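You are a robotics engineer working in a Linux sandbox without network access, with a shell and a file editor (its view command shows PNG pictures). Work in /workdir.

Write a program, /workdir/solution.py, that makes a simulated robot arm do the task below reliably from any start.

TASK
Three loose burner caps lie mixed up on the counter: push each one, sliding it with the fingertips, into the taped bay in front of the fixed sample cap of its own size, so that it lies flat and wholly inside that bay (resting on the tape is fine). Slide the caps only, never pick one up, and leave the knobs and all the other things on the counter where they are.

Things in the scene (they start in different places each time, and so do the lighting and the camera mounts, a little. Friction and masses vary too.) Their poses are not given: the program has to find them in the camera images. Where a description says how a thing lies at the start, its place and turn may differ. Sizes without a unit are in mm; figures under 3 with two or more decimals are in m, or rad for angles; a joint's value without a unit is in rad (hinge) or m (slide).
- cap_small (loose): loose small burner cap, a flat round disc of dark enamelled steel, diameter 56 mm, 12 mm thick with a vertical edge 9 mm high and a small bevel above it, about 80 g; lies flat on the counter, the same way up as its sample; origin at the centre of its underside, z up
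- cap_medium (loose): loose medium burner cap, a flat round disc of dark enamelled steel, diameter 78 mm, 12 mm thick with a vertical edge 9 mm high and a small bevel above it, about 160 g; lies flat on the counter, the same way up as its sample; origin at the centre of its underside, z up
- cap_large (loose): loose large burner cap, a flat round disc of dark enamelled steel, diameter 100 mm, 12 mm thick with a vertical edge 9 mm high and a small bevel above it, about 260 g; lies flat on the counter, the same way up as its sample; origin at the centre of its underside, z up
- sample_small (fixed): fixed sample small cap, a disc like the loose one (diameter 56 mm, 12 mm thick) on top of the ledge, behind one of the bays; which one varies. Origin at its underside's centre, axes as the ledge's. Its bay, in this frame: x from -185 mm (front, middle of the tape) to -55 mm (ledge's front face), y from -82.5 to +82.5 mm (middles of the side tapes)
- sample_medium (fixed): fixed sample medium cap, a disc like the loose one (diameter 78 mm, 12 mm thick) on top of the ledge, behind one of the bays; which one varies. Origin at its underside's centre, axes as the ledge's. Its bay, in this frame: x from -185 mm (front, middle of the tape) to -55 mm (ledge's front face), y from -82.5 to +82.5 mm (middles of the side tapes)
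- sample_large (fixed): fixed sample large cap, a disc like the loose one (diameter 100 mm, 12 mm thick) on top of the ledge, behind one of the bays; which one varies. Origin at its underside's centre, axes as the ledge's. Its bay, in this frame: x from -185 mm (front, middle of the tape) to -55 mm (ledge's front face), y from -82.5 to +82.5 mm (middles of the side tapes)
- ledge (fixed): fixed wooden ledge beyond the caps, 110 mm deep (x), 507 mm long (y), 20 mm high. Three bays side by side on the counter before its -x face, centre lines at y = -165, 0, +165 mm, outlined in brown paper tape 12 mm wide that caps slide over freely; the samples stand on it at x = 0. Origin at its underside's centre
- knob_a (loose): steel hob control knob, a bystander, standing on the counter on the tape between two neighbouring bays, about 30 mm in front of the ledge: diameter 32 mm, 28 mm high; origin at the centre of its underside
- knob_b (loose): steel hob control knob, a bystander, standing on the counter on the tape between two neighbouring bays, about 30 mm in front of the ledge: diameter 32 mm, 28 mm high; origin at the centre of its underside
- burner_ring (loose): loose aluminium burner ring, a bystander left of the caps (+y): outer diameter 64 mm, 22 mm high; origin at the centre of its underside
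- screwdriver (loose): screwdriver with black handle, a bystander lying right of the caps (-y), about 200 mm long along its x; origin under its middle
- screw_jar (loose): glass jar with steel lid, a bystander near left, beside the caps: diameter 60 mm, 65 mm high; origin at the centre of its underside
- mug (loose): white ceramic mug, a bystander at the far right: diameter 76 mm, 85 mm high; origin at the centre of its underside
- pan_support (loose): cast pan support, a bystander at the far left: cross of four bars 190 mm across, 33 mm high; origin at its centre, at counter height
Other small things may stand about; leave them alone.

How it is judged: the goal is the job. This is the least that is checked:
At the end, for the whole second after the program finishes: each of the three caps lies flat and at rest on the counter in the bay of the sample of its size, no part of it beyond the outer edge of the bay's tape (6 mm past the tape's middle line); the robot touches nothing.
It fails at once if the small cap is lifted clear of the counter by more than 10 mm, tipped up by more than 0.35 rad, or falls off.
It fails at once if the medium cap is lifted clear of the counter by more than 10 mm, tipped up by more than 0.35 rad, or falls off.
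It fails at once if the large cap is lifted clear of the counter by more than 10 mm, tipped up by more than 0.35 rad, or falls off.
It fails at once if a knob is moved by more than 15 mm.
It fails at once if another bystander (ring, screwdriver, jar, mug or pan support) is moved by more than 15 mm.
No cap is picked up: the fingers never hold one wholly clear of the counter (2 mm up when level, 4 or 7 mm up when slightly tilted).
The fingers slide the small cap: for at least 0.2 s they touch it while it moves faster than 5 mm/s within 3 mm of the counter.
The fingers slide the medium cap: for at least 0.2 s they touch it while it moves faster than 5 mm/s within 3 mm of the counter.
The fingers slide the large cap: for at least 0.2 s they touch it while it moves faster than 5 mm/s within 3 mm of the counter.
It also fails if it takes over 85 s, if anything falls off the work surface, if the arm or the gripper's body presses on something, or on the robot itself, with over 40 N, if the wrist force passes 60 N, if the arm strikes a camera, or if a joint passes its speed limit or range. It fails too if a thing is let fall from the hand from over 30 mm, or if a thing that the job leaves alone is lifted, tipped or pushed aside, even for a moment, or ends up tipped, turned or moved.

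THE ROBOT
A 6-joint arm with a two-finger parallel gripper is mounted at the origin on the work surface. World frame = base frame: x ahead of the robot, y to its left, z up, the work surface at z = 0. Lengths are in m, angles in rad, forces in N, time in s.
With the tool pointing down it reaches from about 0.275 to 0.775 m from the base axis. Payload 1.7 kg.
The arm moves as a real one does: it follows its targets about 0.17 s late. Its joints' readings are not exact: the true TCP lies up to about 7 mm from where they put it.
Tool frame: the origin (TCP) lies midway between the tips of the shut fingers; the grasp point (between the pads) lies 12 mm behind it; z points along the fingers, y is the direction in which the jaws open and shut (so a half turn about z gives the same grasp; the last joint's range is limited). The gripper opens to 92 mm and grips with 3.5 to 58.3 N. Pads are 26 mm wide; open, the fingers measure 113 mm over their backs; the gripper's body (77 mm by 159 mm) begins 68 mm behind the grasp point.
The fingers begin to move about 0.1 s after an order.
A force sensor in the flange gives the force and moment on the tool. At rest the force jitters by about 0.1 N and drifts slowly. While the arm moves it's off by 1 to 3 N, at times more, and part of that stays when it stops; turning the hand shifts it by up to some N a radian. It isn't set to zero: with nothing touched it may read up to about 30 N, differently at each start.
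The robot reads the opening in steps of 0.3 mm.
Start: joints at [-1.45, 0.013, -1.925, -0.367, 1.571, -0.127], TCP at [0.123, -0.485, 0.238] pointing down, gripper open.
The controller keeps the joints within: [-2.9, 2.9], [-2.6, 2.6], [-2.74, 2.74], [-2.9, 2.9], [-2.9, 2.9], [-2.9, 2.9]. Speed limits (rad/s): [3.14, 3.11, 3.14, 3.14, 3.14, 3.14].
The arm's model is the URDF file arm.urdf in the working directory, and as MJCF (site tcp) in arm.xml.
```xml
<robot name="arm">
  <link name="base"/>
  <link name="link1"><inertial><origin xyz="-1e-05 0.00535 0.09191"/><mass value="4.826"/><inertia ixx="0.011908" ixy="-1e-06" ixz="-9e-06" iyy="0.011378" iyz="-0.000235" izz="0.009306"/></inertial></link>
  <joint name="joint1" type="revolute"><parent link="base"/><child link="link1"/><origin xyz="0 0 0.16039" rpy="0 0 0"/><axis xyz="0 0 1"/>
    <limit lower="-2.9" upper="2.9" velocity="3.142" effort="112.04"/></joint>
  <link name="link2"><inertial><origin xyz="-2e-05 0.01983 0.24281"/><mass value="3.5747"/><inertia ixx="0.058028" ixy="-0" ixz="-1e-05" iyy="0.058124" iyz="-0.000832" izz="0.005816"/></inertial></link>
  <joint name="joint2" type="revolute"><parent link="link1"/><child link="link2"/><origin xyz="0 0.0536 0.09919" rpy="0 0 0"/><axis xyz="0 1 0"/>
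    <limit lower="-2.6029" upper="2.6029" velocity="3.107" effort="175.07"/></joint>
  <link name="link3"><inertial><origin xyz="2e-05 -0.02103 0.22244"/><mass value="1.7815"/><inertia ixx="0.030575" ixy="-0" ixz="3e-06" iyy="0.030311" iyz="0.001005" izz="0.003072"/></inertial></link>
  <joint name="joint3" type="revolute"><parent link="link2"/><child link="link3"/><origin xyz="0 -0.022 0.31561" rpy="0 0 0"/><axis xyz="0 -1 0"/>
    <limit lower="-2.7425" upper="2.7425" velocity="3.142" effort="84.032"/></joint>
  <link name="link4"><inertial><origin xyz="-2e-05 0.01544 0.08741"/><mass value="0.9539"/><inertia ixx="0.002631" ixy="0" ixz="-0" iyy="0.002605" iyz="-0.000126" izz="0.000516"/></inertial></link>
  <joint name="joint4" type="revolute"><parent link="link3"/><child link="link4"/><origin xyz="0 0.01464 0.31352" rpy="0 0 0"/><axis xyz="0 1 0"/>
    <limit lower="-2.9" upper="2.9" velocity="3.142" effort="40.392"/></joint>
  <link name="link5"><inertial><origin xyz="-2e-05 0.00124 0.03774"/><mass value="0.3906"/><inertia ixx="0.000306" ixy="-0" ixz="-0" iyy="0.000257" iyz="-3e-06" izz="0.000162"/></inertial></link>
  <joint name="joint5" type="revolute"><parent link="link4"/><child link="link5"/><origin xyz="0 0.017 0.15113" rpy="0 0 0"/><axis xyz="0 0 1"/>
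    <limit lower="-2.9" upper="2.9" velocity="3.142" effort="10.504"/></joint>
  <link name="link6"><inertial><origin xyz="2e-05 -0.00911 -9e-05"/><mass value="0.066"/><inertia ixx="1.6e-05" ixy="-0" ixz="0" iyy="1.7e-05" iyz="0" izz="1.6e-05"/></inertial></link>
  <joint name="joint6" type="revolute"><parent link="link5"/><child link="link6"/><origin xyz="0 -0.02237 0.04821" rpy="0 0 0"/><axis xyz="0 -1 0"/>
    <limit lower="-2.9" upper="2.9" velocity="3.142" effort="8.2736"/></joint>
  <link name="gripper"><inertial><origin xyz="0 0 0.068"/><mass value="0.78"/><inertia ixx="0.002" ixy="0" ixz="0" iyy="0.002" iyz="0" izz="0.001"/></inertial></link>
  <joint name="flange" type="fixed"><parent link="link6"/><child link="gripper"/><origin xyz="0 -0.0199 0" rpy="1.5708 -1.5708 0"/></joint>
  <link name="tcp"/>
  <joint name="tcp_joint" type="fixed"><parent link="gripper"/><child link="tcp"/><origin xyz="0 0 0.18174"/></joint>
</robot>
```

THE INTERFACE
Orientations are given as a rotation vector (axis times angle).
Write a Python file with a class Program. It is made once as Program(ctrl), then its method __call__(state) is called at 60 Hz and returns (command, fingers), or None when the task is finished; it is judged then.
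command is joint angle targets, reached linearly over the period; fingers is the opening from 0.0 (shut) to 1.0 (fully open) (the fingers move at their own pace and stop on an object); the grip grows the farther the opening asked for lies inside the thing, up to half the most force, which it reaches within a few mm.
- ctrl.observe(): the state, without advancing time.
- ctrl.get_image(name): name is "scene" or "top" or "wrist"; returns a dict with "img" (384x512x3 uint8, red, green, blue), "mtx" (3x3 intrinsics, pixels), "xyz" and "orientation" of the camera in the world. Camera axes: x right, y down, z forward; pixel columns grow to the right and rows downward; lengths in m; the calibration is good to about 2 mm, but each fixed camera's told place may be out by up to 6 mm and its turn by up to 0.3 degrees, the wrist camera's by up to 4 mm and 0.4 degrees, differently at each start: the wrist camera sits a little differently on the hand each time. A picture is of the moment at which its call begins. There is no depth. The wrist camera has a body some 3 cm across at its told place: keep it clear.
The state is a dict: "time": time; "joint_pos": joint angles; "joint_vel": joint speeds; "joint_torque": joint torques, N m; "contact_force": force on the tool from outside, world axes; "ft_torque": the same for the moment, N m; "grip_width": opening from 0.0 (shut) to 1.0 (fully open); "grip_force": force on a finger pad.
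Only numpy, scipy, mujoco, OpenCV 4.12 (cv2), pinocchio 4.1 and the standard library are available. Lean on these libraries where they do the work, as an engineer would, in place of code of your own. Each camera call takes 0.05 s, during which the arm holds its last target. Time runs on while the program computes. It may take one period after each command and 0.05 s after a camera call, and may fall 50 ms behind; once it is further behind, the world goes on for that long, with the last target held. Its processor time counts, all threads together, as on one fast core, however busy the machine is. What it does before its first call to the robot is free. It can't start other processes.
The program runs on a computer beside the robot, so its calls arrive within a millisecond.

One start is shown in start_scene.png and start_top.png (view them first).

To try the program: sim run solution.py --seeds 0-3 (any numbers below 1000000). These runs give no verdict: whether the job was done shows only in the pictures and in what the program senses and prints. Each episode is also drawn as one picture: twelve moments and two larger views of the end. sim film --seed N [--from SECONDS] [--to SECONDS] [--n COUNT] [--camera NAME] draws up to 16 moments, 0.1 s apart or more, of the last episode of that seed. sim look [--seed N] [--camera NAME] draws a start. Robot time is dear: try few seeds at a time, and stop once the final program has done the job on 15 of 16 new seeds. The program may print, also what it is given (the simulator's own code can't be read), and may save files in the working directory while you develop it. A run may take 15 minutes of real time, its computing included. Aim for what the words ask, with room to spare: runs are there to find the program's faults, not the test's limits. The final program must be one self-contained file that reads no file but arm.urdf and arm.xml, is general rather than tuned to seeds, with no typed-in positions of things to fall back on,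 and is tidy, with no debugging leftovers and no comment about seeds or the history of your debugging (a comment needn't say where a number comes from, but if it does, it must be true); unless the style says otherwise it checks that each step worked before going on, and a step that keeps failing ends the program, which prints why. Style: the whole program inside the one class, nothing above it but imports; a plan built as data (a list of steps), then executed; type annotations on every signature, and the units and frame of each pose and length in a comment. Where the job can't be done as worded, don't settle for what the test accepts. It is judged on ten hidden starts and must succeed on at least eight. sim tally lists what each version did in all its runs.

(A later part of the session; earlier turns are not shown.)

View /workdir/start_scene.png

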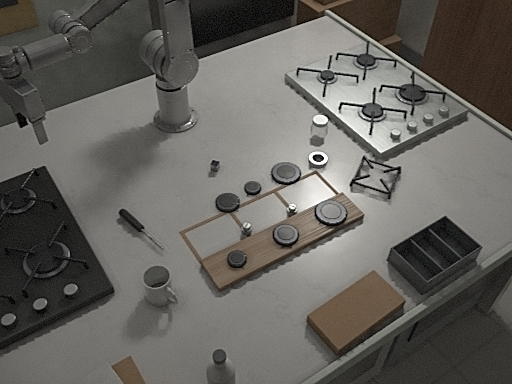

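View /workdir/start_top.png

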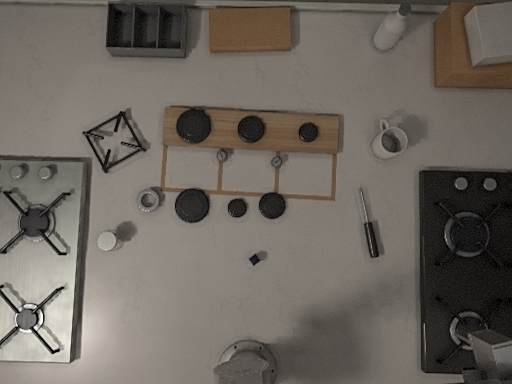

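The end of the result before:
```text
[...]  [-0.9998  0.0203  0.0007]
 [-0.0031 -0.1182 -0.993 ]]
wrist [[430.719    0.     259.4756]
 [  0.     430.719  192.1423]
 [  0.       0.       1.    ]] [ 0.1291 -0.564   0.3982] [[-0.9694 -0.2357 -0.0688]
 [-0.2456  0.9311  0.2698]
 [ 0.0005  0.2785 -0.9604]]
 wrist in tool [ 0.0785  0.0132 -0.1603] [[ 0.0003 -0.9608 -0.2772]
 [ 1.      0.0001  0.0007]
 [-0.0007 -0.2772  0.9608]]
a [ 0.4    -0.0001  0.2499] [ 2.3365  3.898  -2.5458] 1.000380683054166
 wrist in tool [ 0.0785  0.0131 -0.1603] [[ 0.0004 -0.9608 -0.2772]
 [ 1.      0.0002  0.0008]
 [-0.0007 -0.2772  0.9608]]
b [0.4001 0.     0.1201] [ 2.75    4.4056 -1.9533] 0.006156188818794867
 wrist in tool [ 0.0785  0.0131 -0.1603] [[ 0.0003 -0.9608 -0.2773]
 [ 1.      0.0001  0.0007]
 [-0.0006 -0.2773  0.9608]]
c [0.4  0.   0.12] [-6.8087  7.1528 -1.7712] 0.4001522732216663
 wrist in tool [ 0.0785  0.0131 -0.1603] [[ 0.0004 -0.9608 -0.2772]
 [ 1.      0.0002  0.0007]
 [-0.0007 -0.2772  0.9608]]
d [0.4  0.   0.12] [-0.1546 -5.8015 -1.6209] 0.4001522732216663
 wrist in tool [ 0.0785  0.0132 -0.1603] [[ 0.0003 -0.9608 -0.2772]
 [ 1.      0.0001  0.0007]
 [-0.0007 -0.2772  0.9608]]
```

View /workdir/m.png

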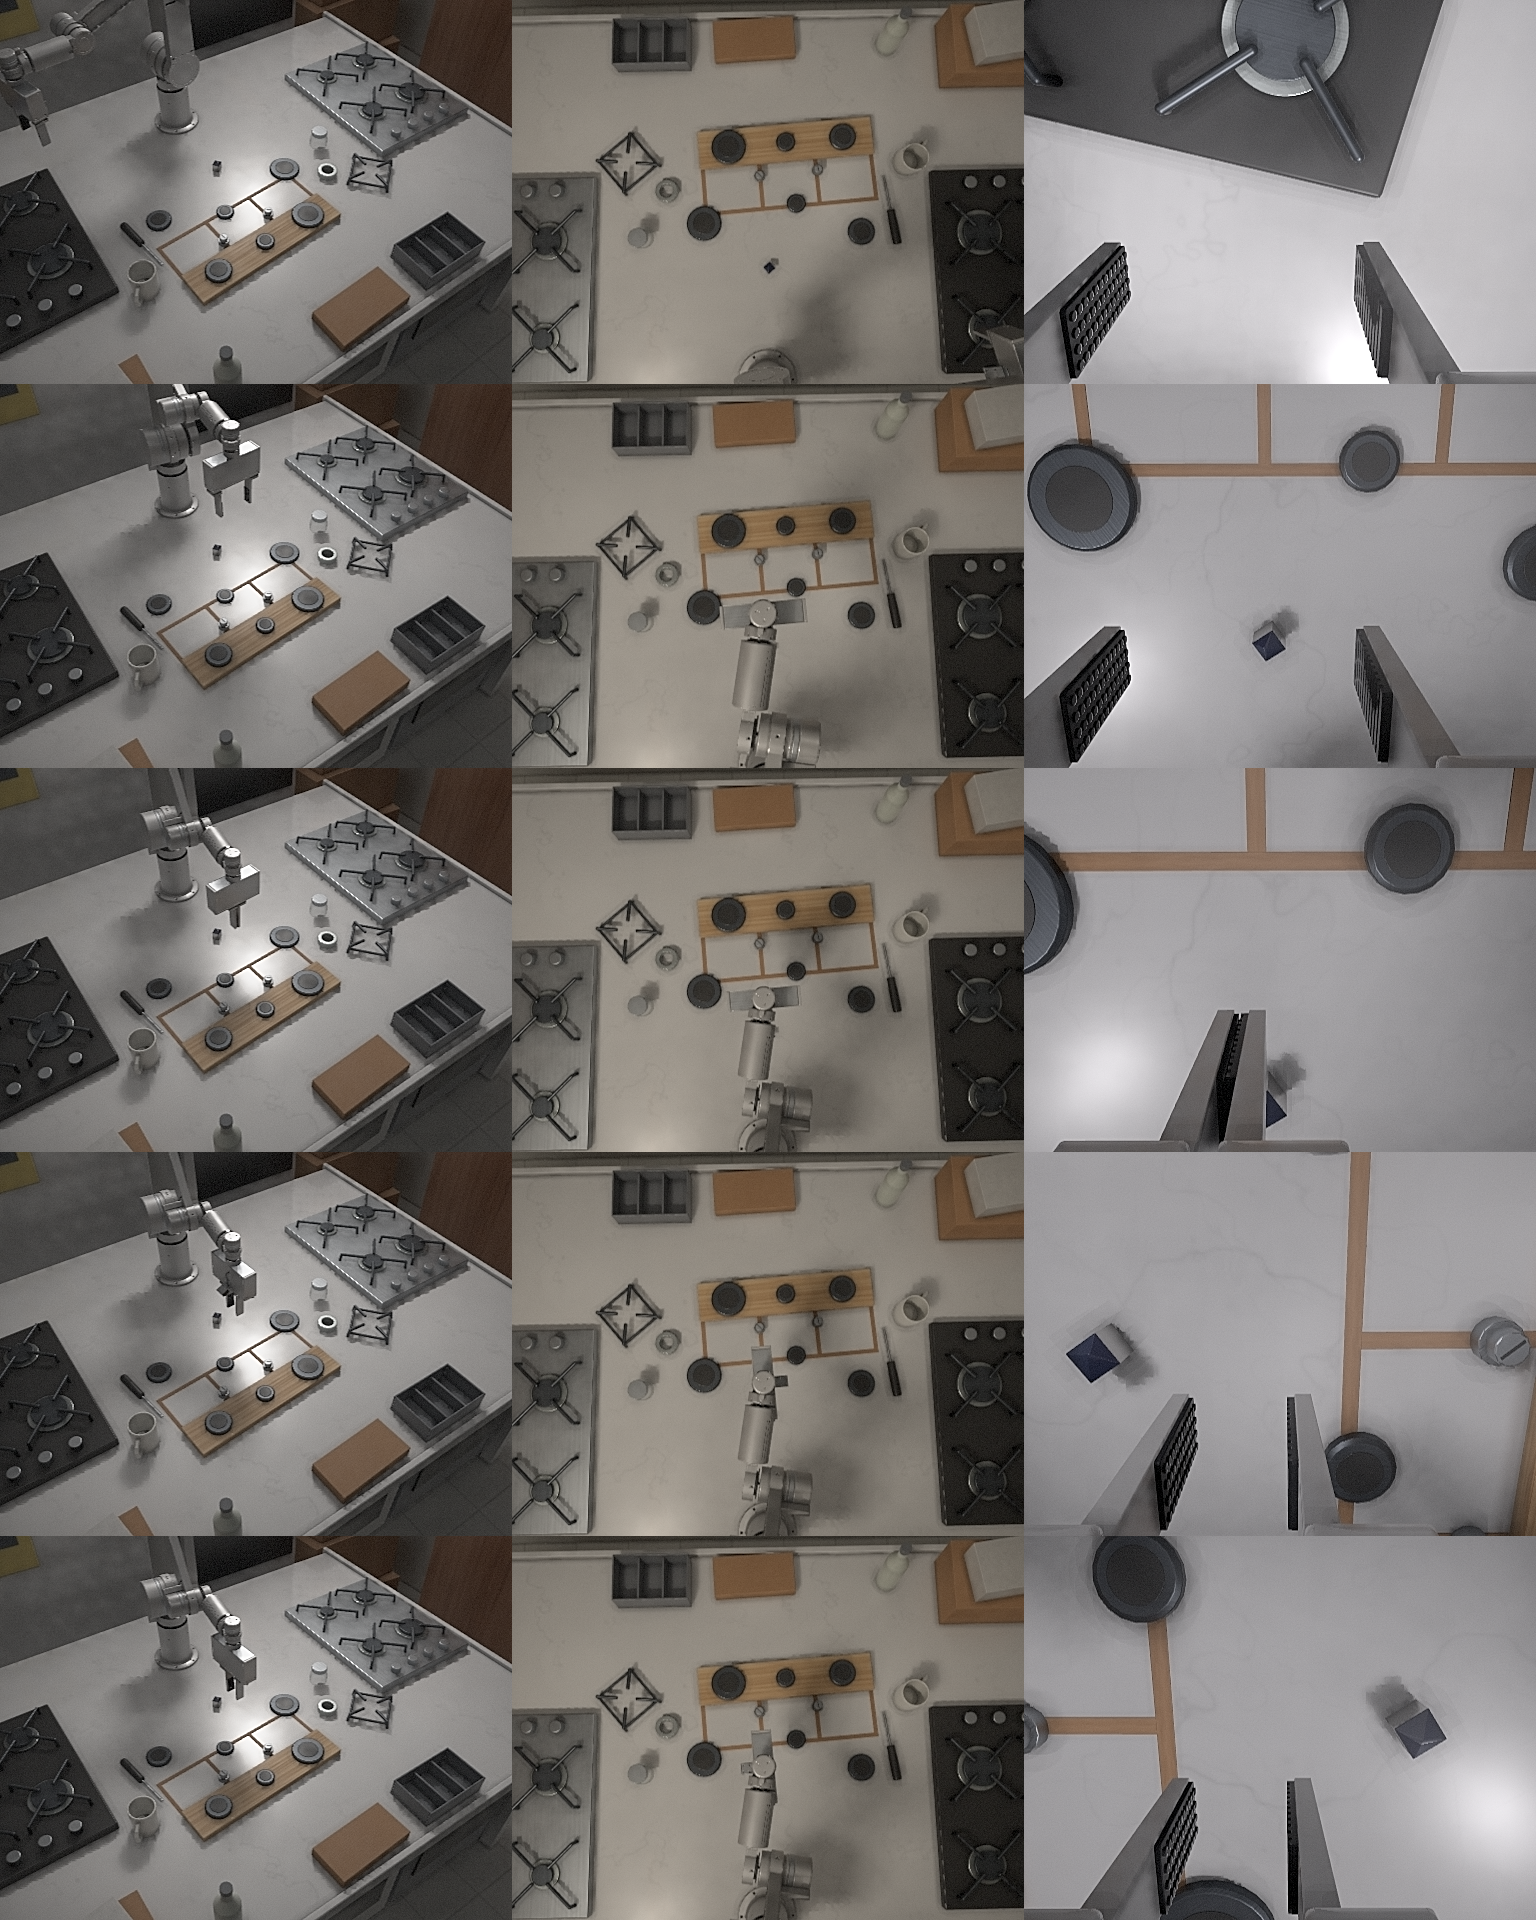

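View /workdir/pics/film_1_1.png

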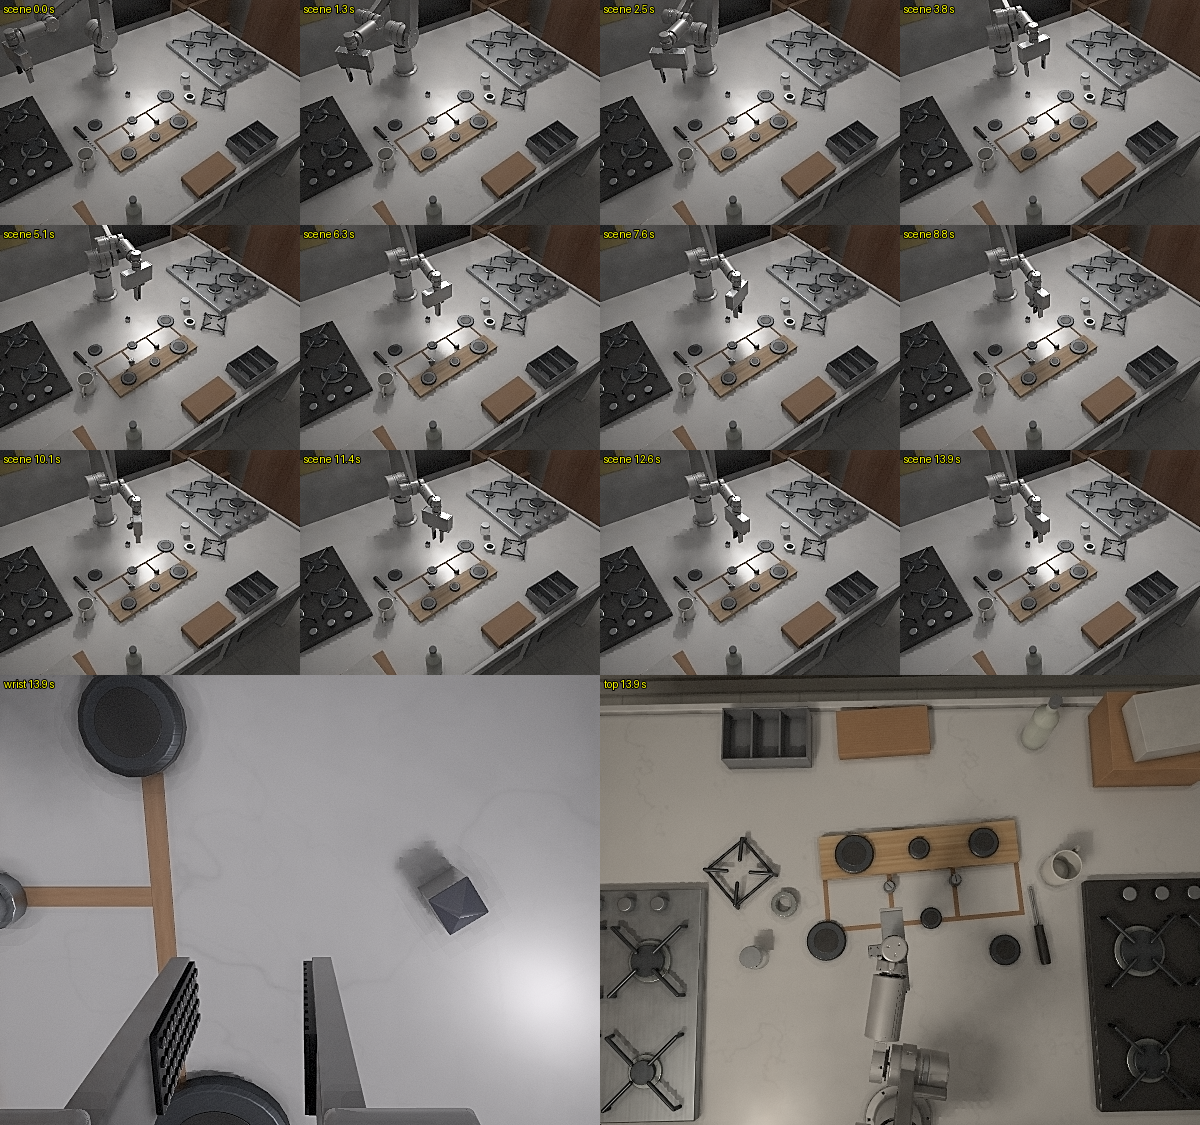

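```bash
cd /workdir; for s in $(seq 13 48); do sim look --seed $s --camera top >/dev/null; done; sim tally; python3 -c "
import cv2,numpy as np
ims=[cv2.imread(f'pics/look_{i}.png')[70:310,60:460] for i in range(13,49)]
cv2.imwrite('m.png',np.vstack([np.hstack(ims[i*5:i*5+5]) for i in range(7)]))
rows=[]
for i in (1,4,6,11):
    im=cv2.imread(f'pics/look_{i}.png')[90:300,90:430]
    g=cv2.GaussianBlur(np.log(im.astype(np.float32)+10),(0,0),.8)
    m=np.hypot(cv2.Sobel(g,-1,1,0),cv2.Sobel(g,-1,0,1)).max(2)/8
    print(np.percentile(m,[25,50,75]))
    e=cv2.applyColorMap(np.clip(m/0.06*255,0,255).astype(np.uint8),cv2.COLORMAP_JET)
    rows.append(cv2.resize(np.hstack([cv2.convertScaleAbs(im,alpha=1.5),e]),None,fx=2.4,fy=2.4,interpolation=cv2.INTER_CUBIC))
cv2.imwrite('m2.png',np.vstack(rows))
"
```

View /workdir/m.png

View /workdir/m2.png

```text
version 1, dev/probe.py: 1 runs, on seeds 1; peak wrist force 1 N, highest fall 0 mm, largest shift of a thing to be left alone 0 mm
The program as it stands hasn't run.
[0.00303209 0.00628947 0.02919076]
[0.00396947 0.00772394 0.02833198]
[0.00371625 0.00747132 0.0244891 ]
[0.00430997 0.00909597 0.02911962]
```

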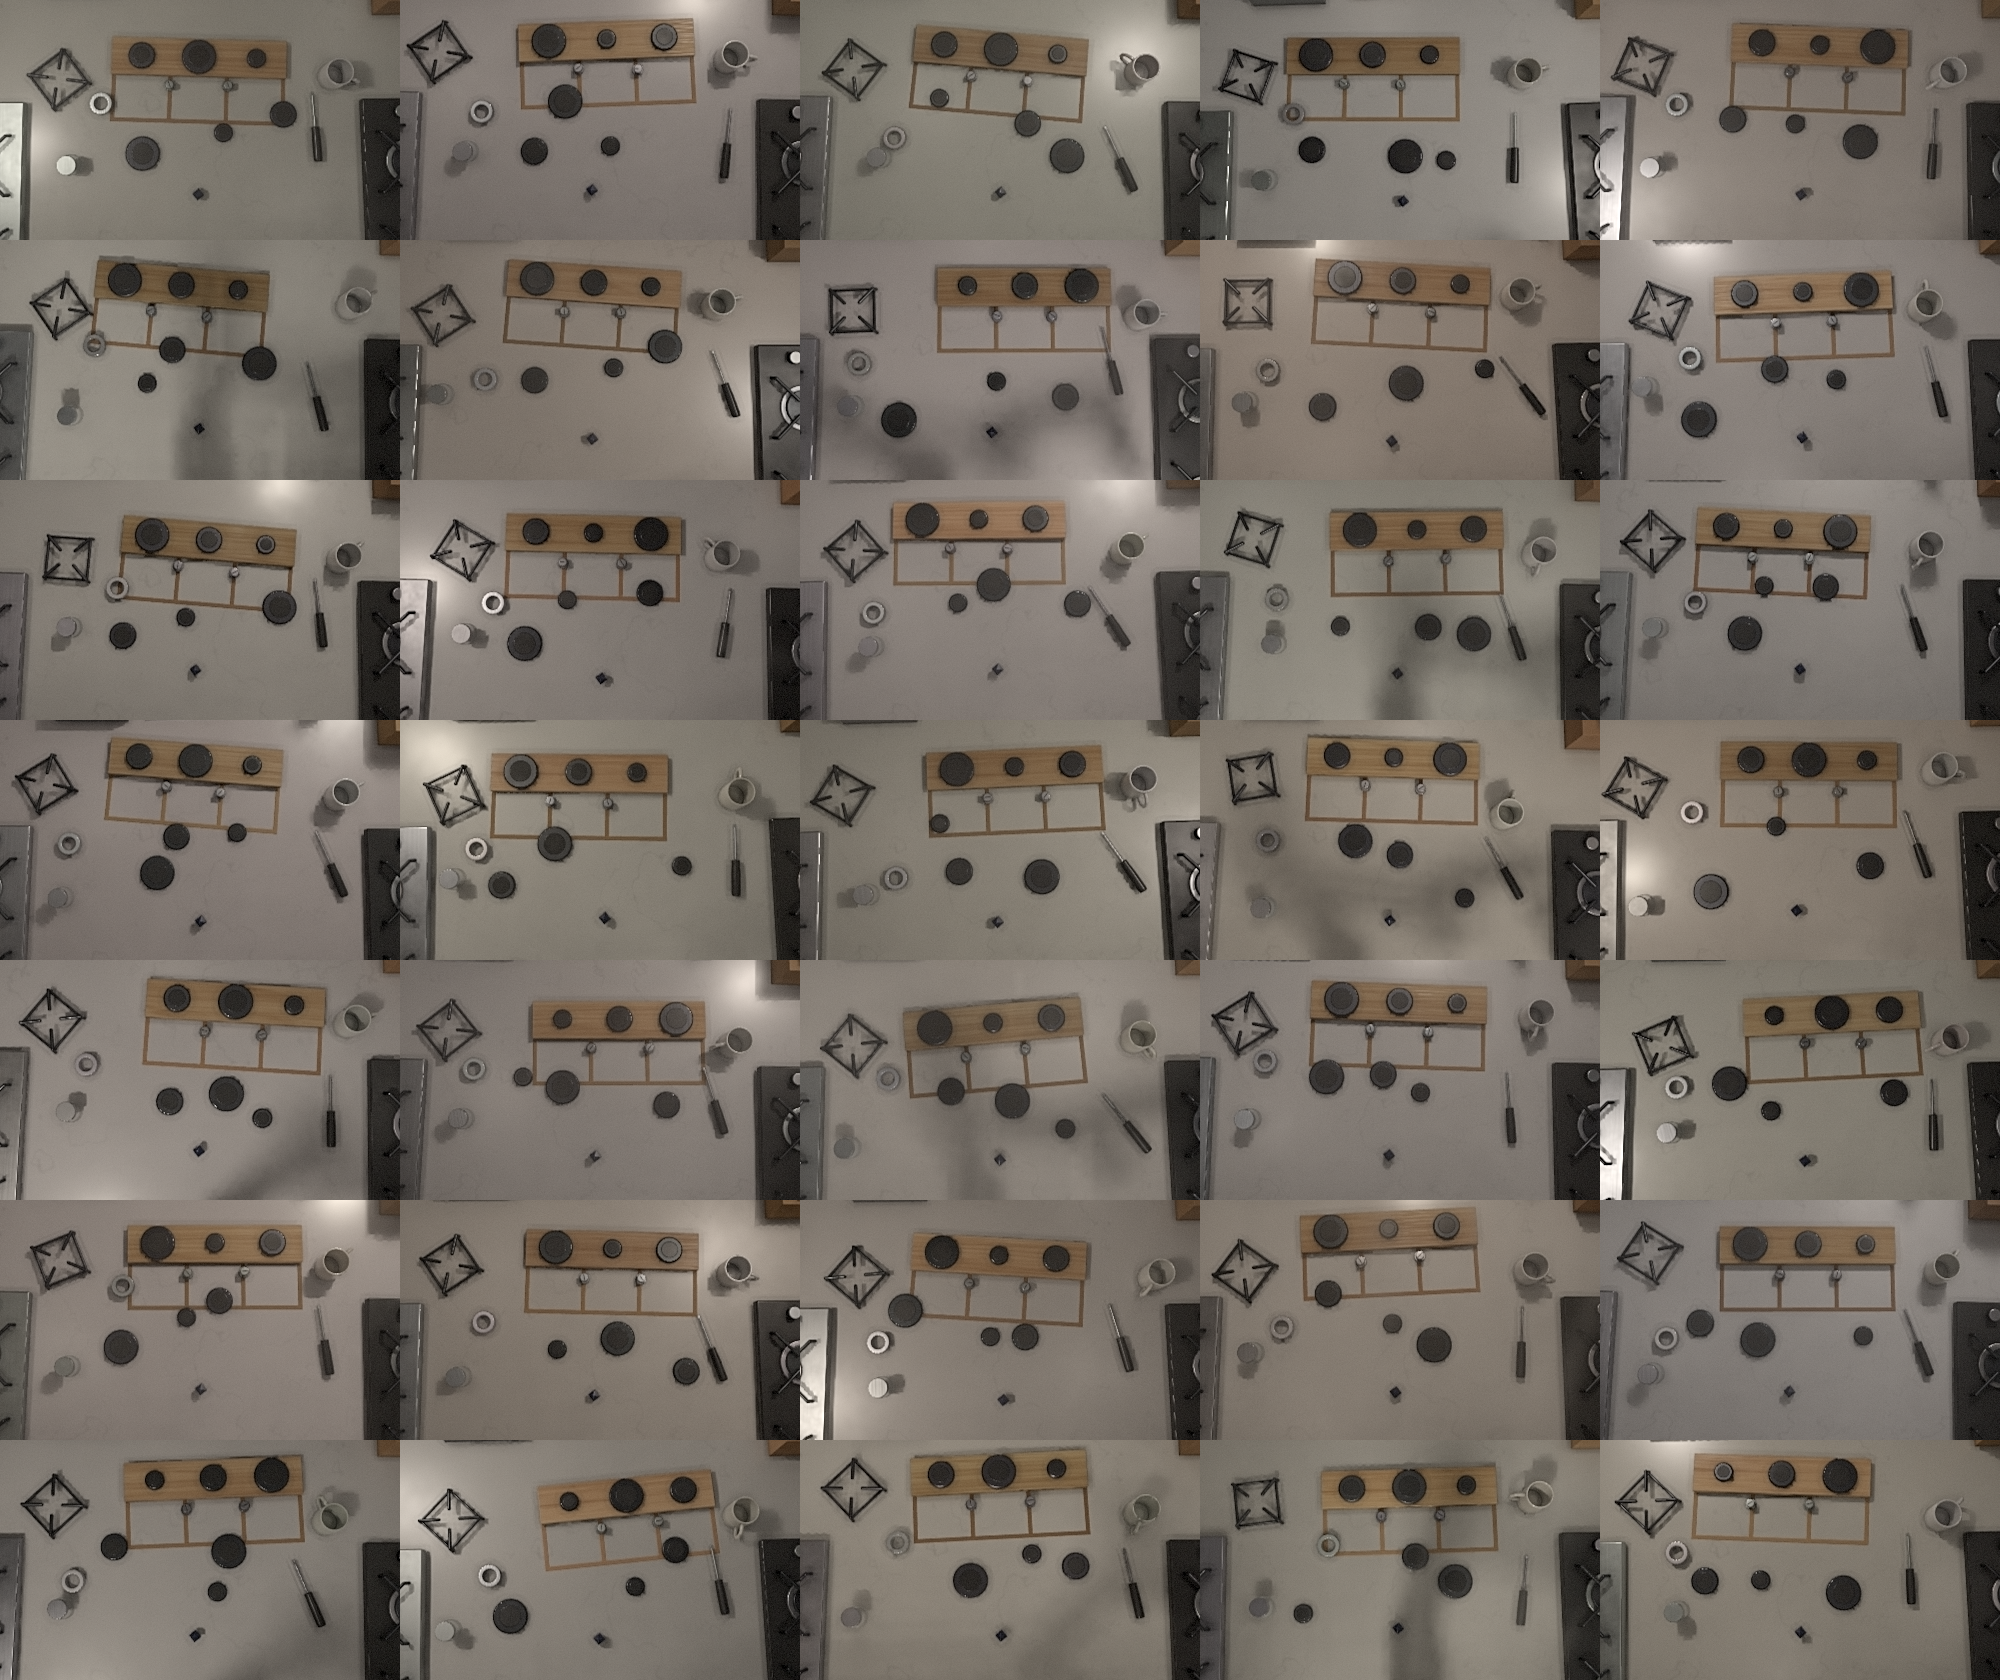

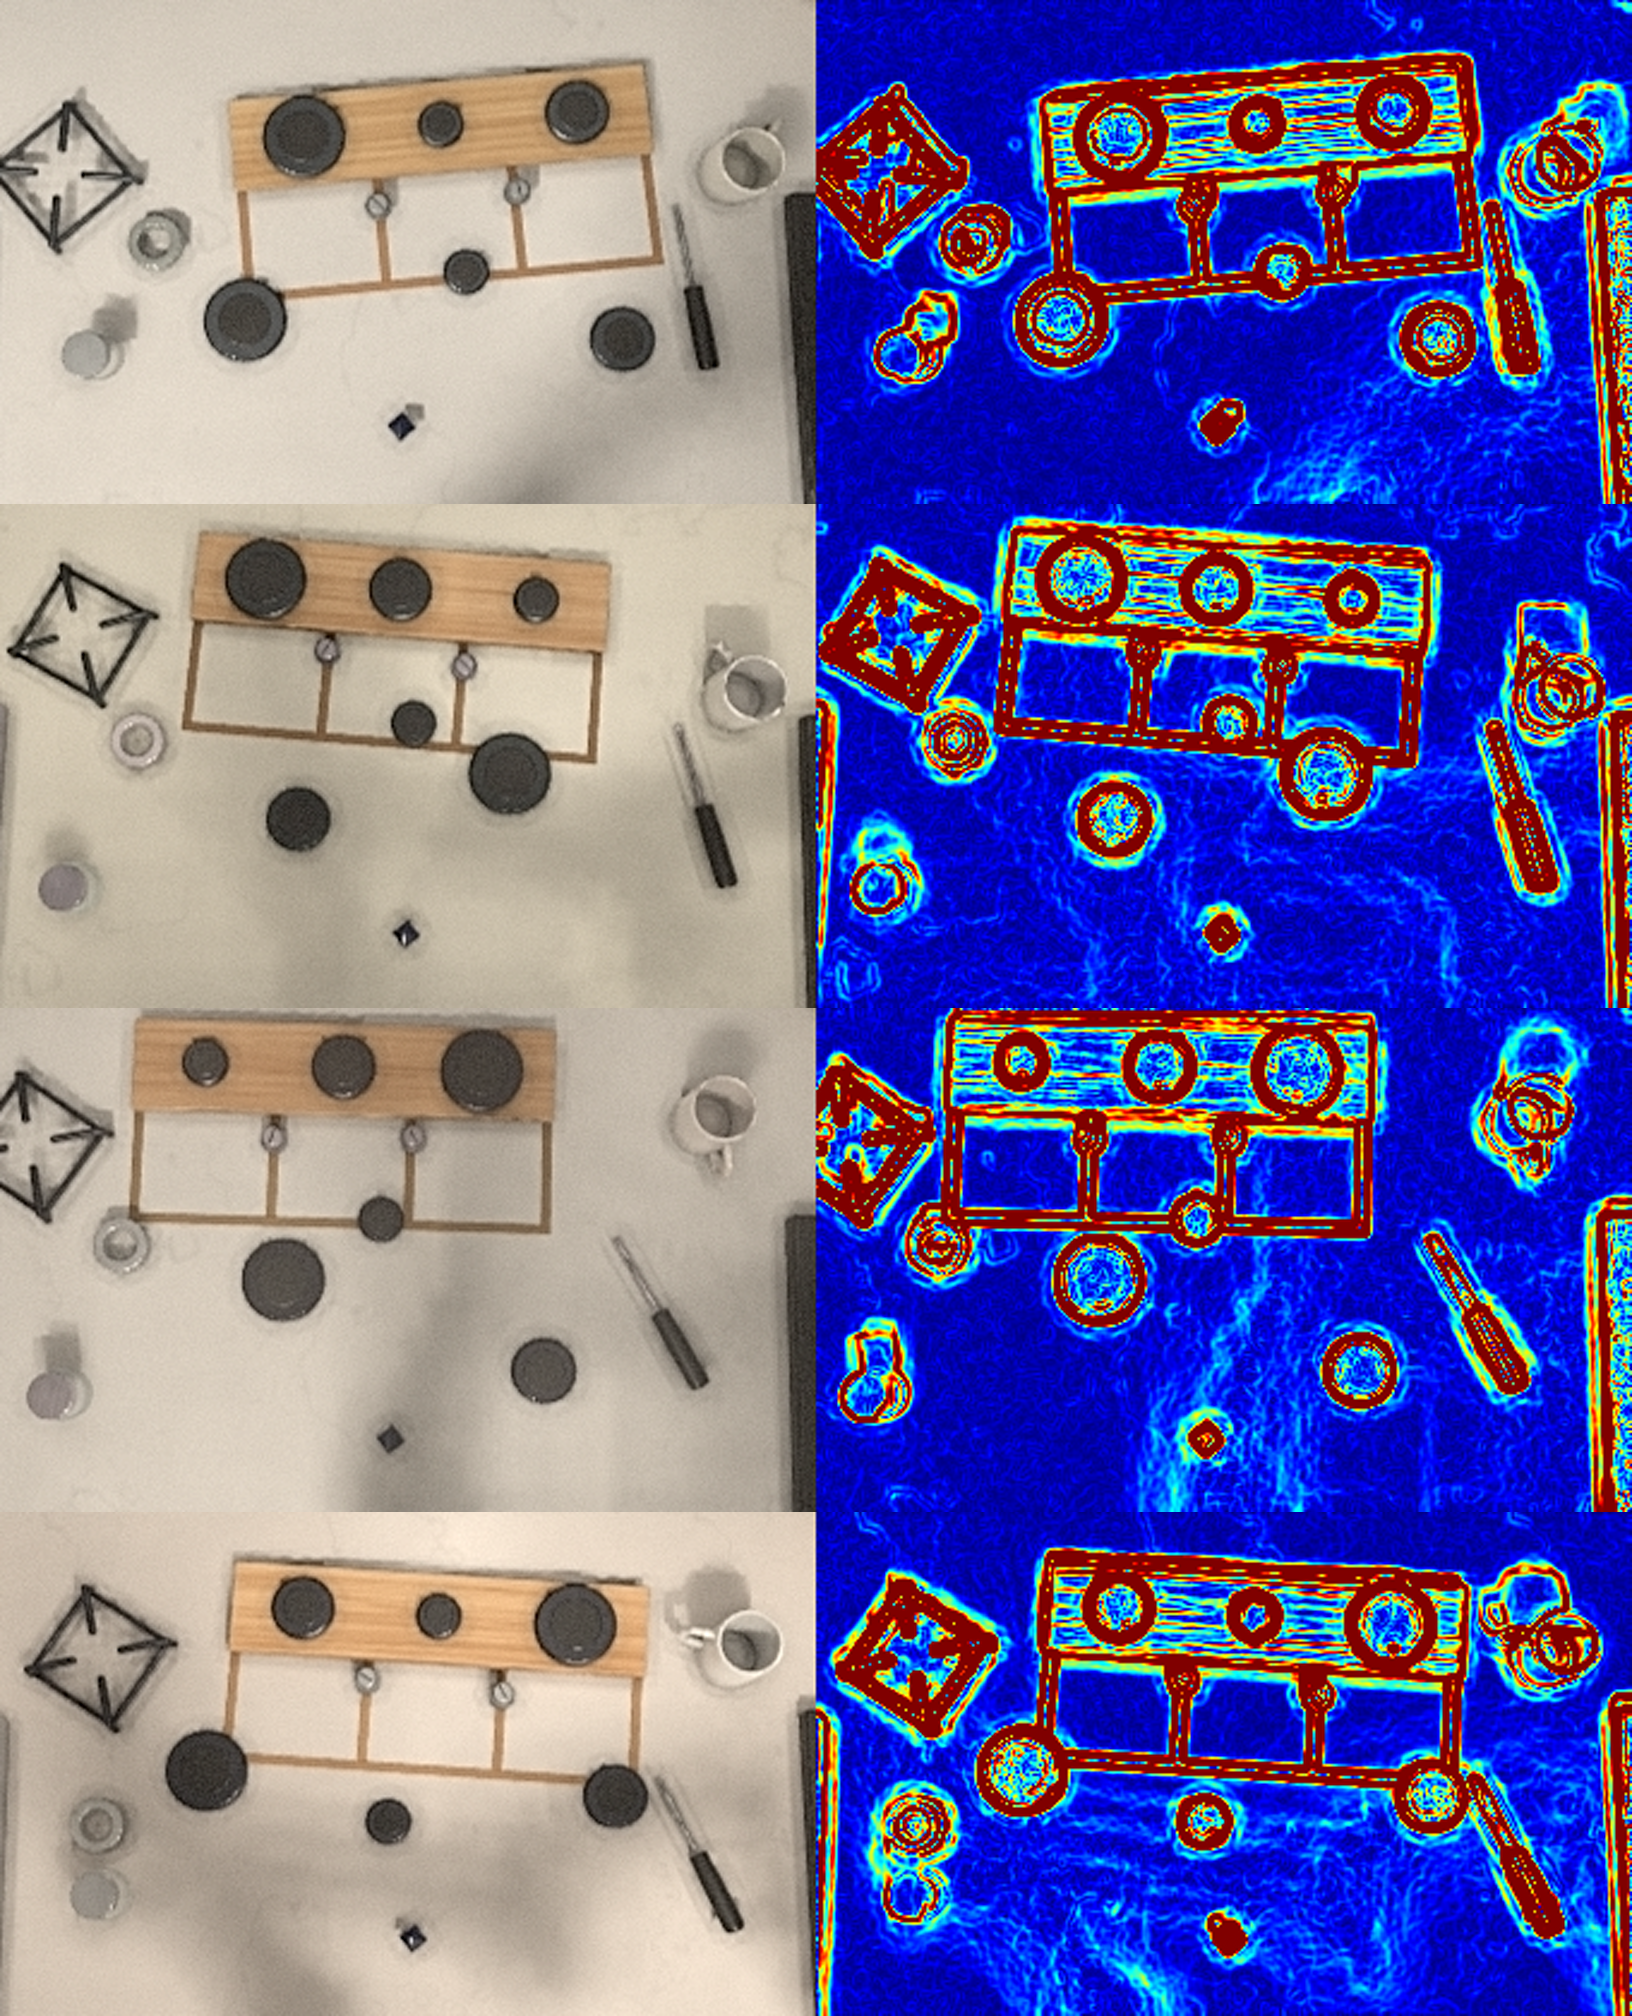

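```bash
cd /workdir; cat > dev/t1.py <<'E'
import cv2,numpy as np,pickle
from scipy.spatial.transform import Rotation as R
rows=[]
for i in (20,44,38,16,2,34):
    im=cv2.imread(f'pics/look_{i}.png')[90:260,120:420]
    L=np.log(im.astype(np.float32)+10)
    w=L[...,2]-L[...,0]; w-=np.median(w)
    tape=(cv2.GaussianBlur(w,(0,0),.7)>0.3); tape[:75]=0
    d=np.median(L[tape],0)-np.median(L[cv2.dilate(tape.astype(np.uint8),np.ones((9,9)))>0],0)
    print(i,d)
    lin=im.astype(np.float32)
    k=-d[2]/(d[2]-d[0])
    f=L[...,2]+k*w
    sh=lambda a:cv2.cvtColor(np.clip((a-np.median(a))*250+150,0,255).astype(np.uint8),cv2.COLOR_GRAY2BGR)
    rows.append(cv2.resize(np.hstack([cv2.convertScaleAbs(im,alpha=1.5),sh(f),sh(w-0*f)]),None,fx=2,fy=2,interpolation=cv2.INTER_CUBIC))
cv2.imwrite('m2.png',np.vstack(rows))
L,tr=pickle.load(open('dev/probe.pkl','rb'))
a=L[3][3]['wrist']['img'][220:384,110:350,::-1]; b=L[2][3]['wrist']['img'][220:384,110:350,::-1]
c=L[3][3]['scene']['img'][20:184,120:360,::-1]; d=L[4][3]['scene']['img'][20:184,120:360,::-1]
cv2.imwrite('m.png',cv2.resize(np.vstack([np.hstack([a,b]),np.hstack([c,d])]),None,fx=4,fy=4,interpolation=cv2.INTER_CUBIC))
tag,st,(p,r),ims=L[3]; w=ims['wrist']; Rc=r.T@R.from_rotvec(w['orientation']).as_matrix(); t=r.T@(w['xyz']-p)
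for uv in [(148,243),(165,243),(271,243),(287,243),(194,243),(238,243)]:
    d=Rc@np.linalg.solve(w['mtx'],[*uv,1]); print(uv,t-d*t[2]/d[2])
E
python3 dev/t1.py
```

View /workdir/m2.png

View /workdir/m.png

```text
20 [-0.31318235 -0.21278095 -0.14449406]
44 [-0.19490051 -0.12337875 -0.05579138]
38 [-0.35393143 -0.2573347  -0.18526697]
16 [-0.42332268 -0.30089235 -0.20708609]
2 [-0.35965538 -0.2436223  -0.1502819 ]
34 [nan nan nan]
(148, 243) [ 0.01100356 -0.03142536  0.        ]
(165, 243) [ 0.01100419 -0.02460944  0.        ]
(271, 243) [0.01100808 0.01789838 0.        ]
(287, 243) [0.01100867 0.02431594 0.        ]
(194, 243) [ 0.01100525 -0.01298141  0.        ]
(238, 243) [ 1.10068662e-02  4.66323156e-03 -2.77555756e-17]
numpy/_core/fromnumeric.py:3860: RuntimeWarning: Mean of empty slice.
  return _methods._mean(a, axis=axis, dtype=dtype,
numpy/_core/_methods.py:136: RuntimeWarning: invalid value encountered in divide
  ret = um.true_divide(
/workdir/dev/t1.py:14: RuntimeWarning: invalid value encountered in cast
  sh=lambda a:cv2.cvtColor(np.clip((a-np.median(a))*250+150,0,255).astype(np.uint8),cv2.COLOR_GRAY2BGR)
```

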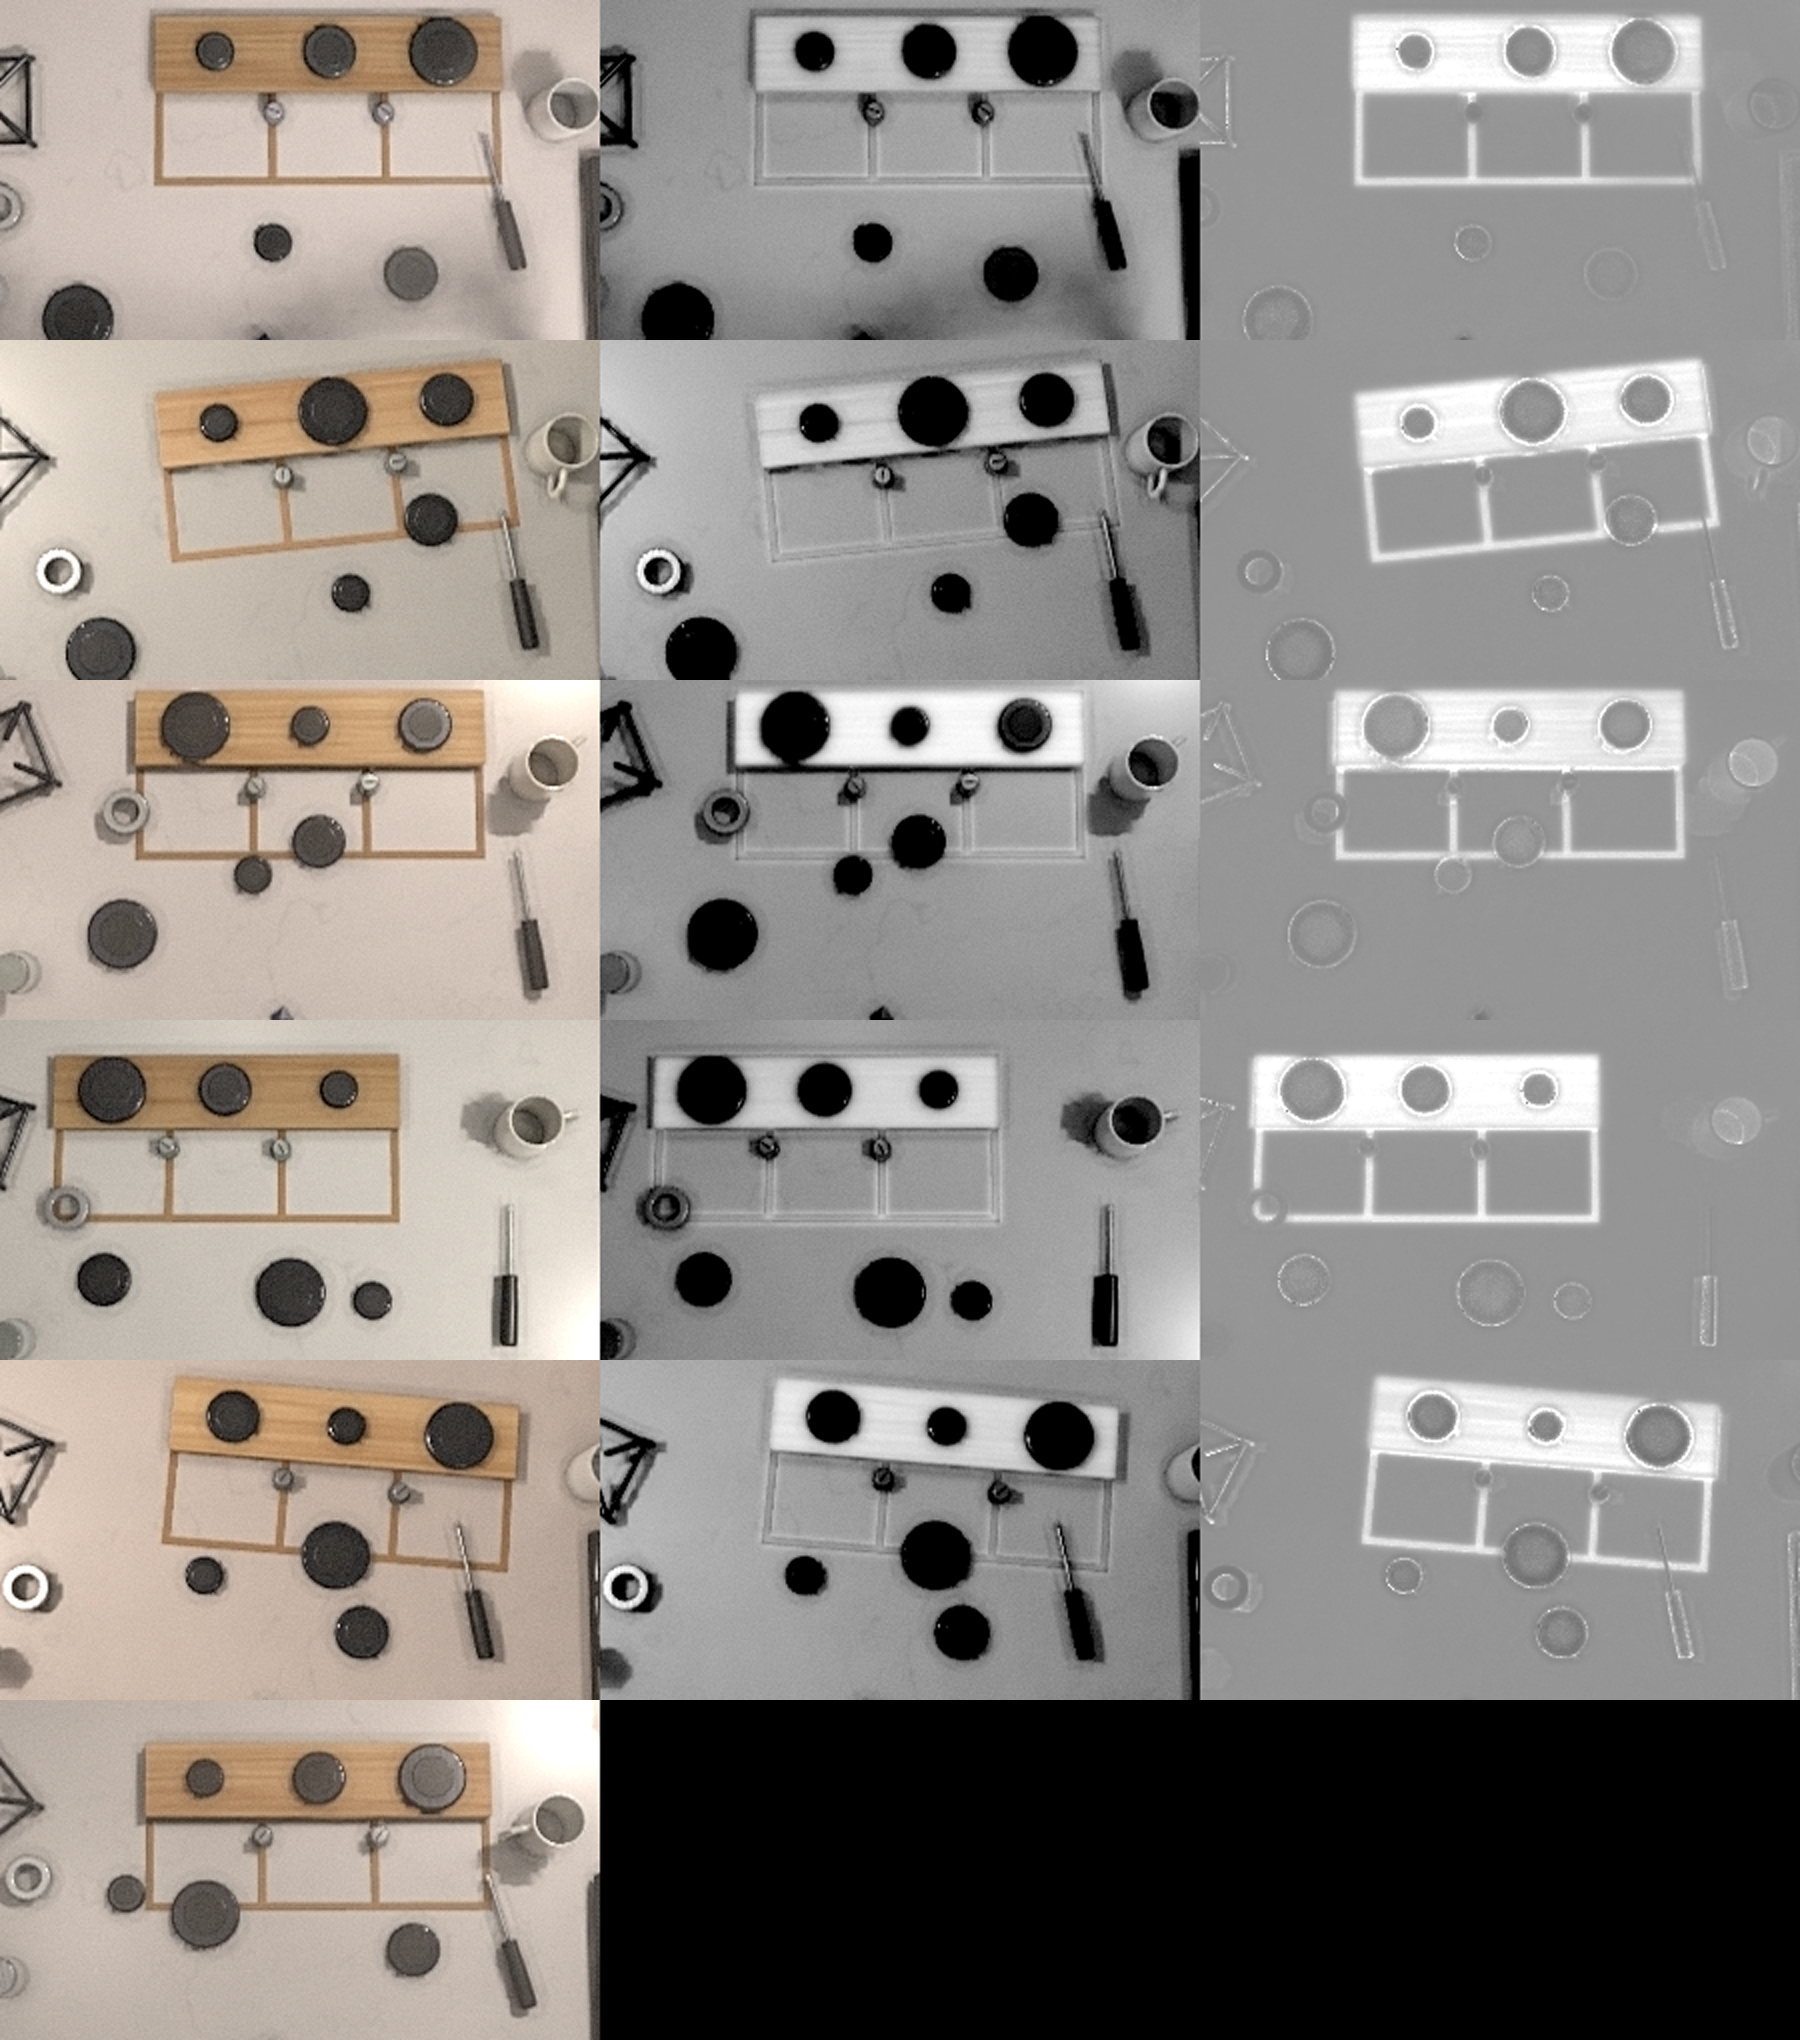

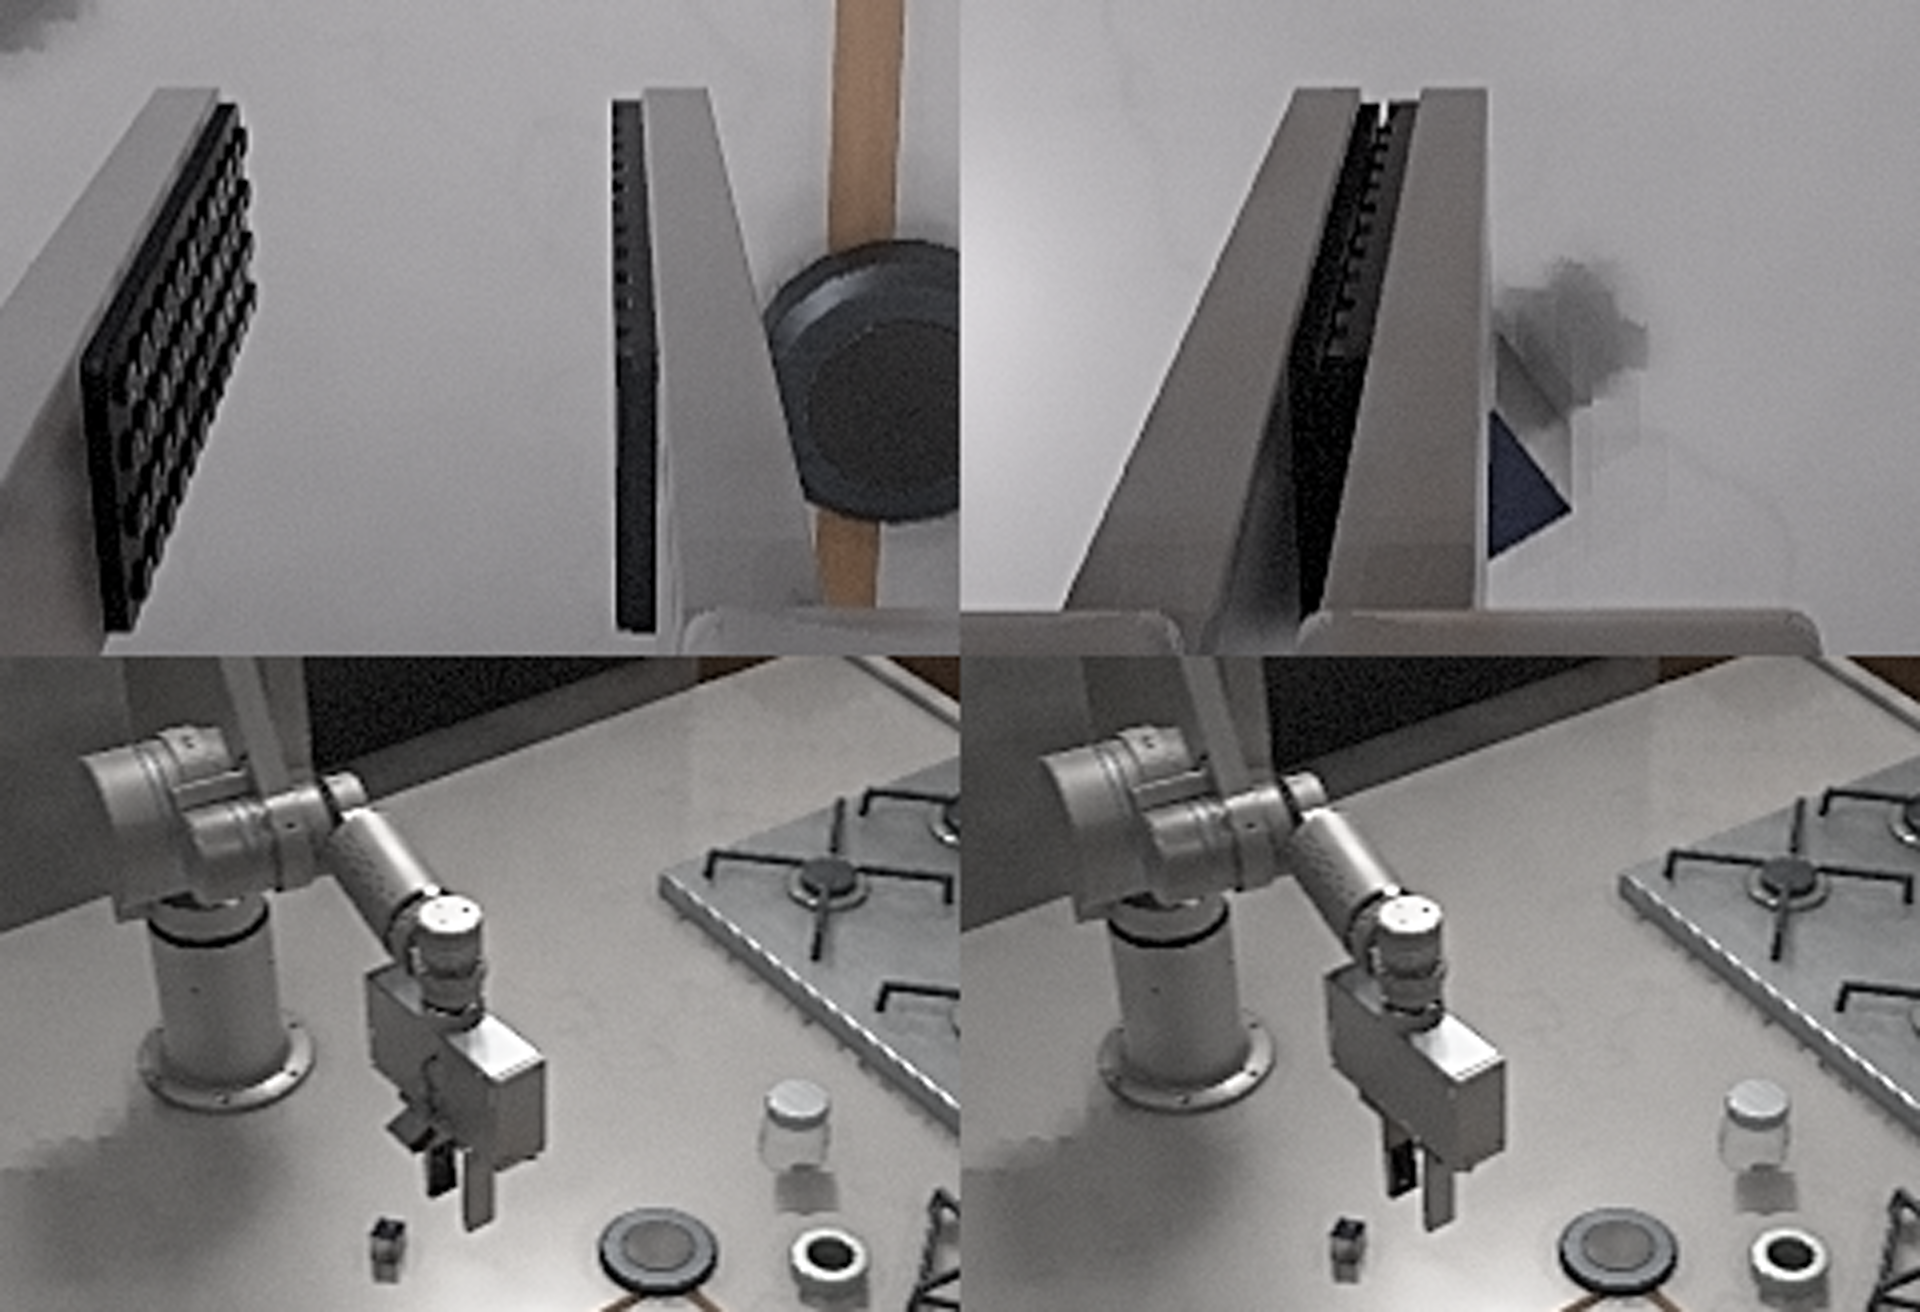

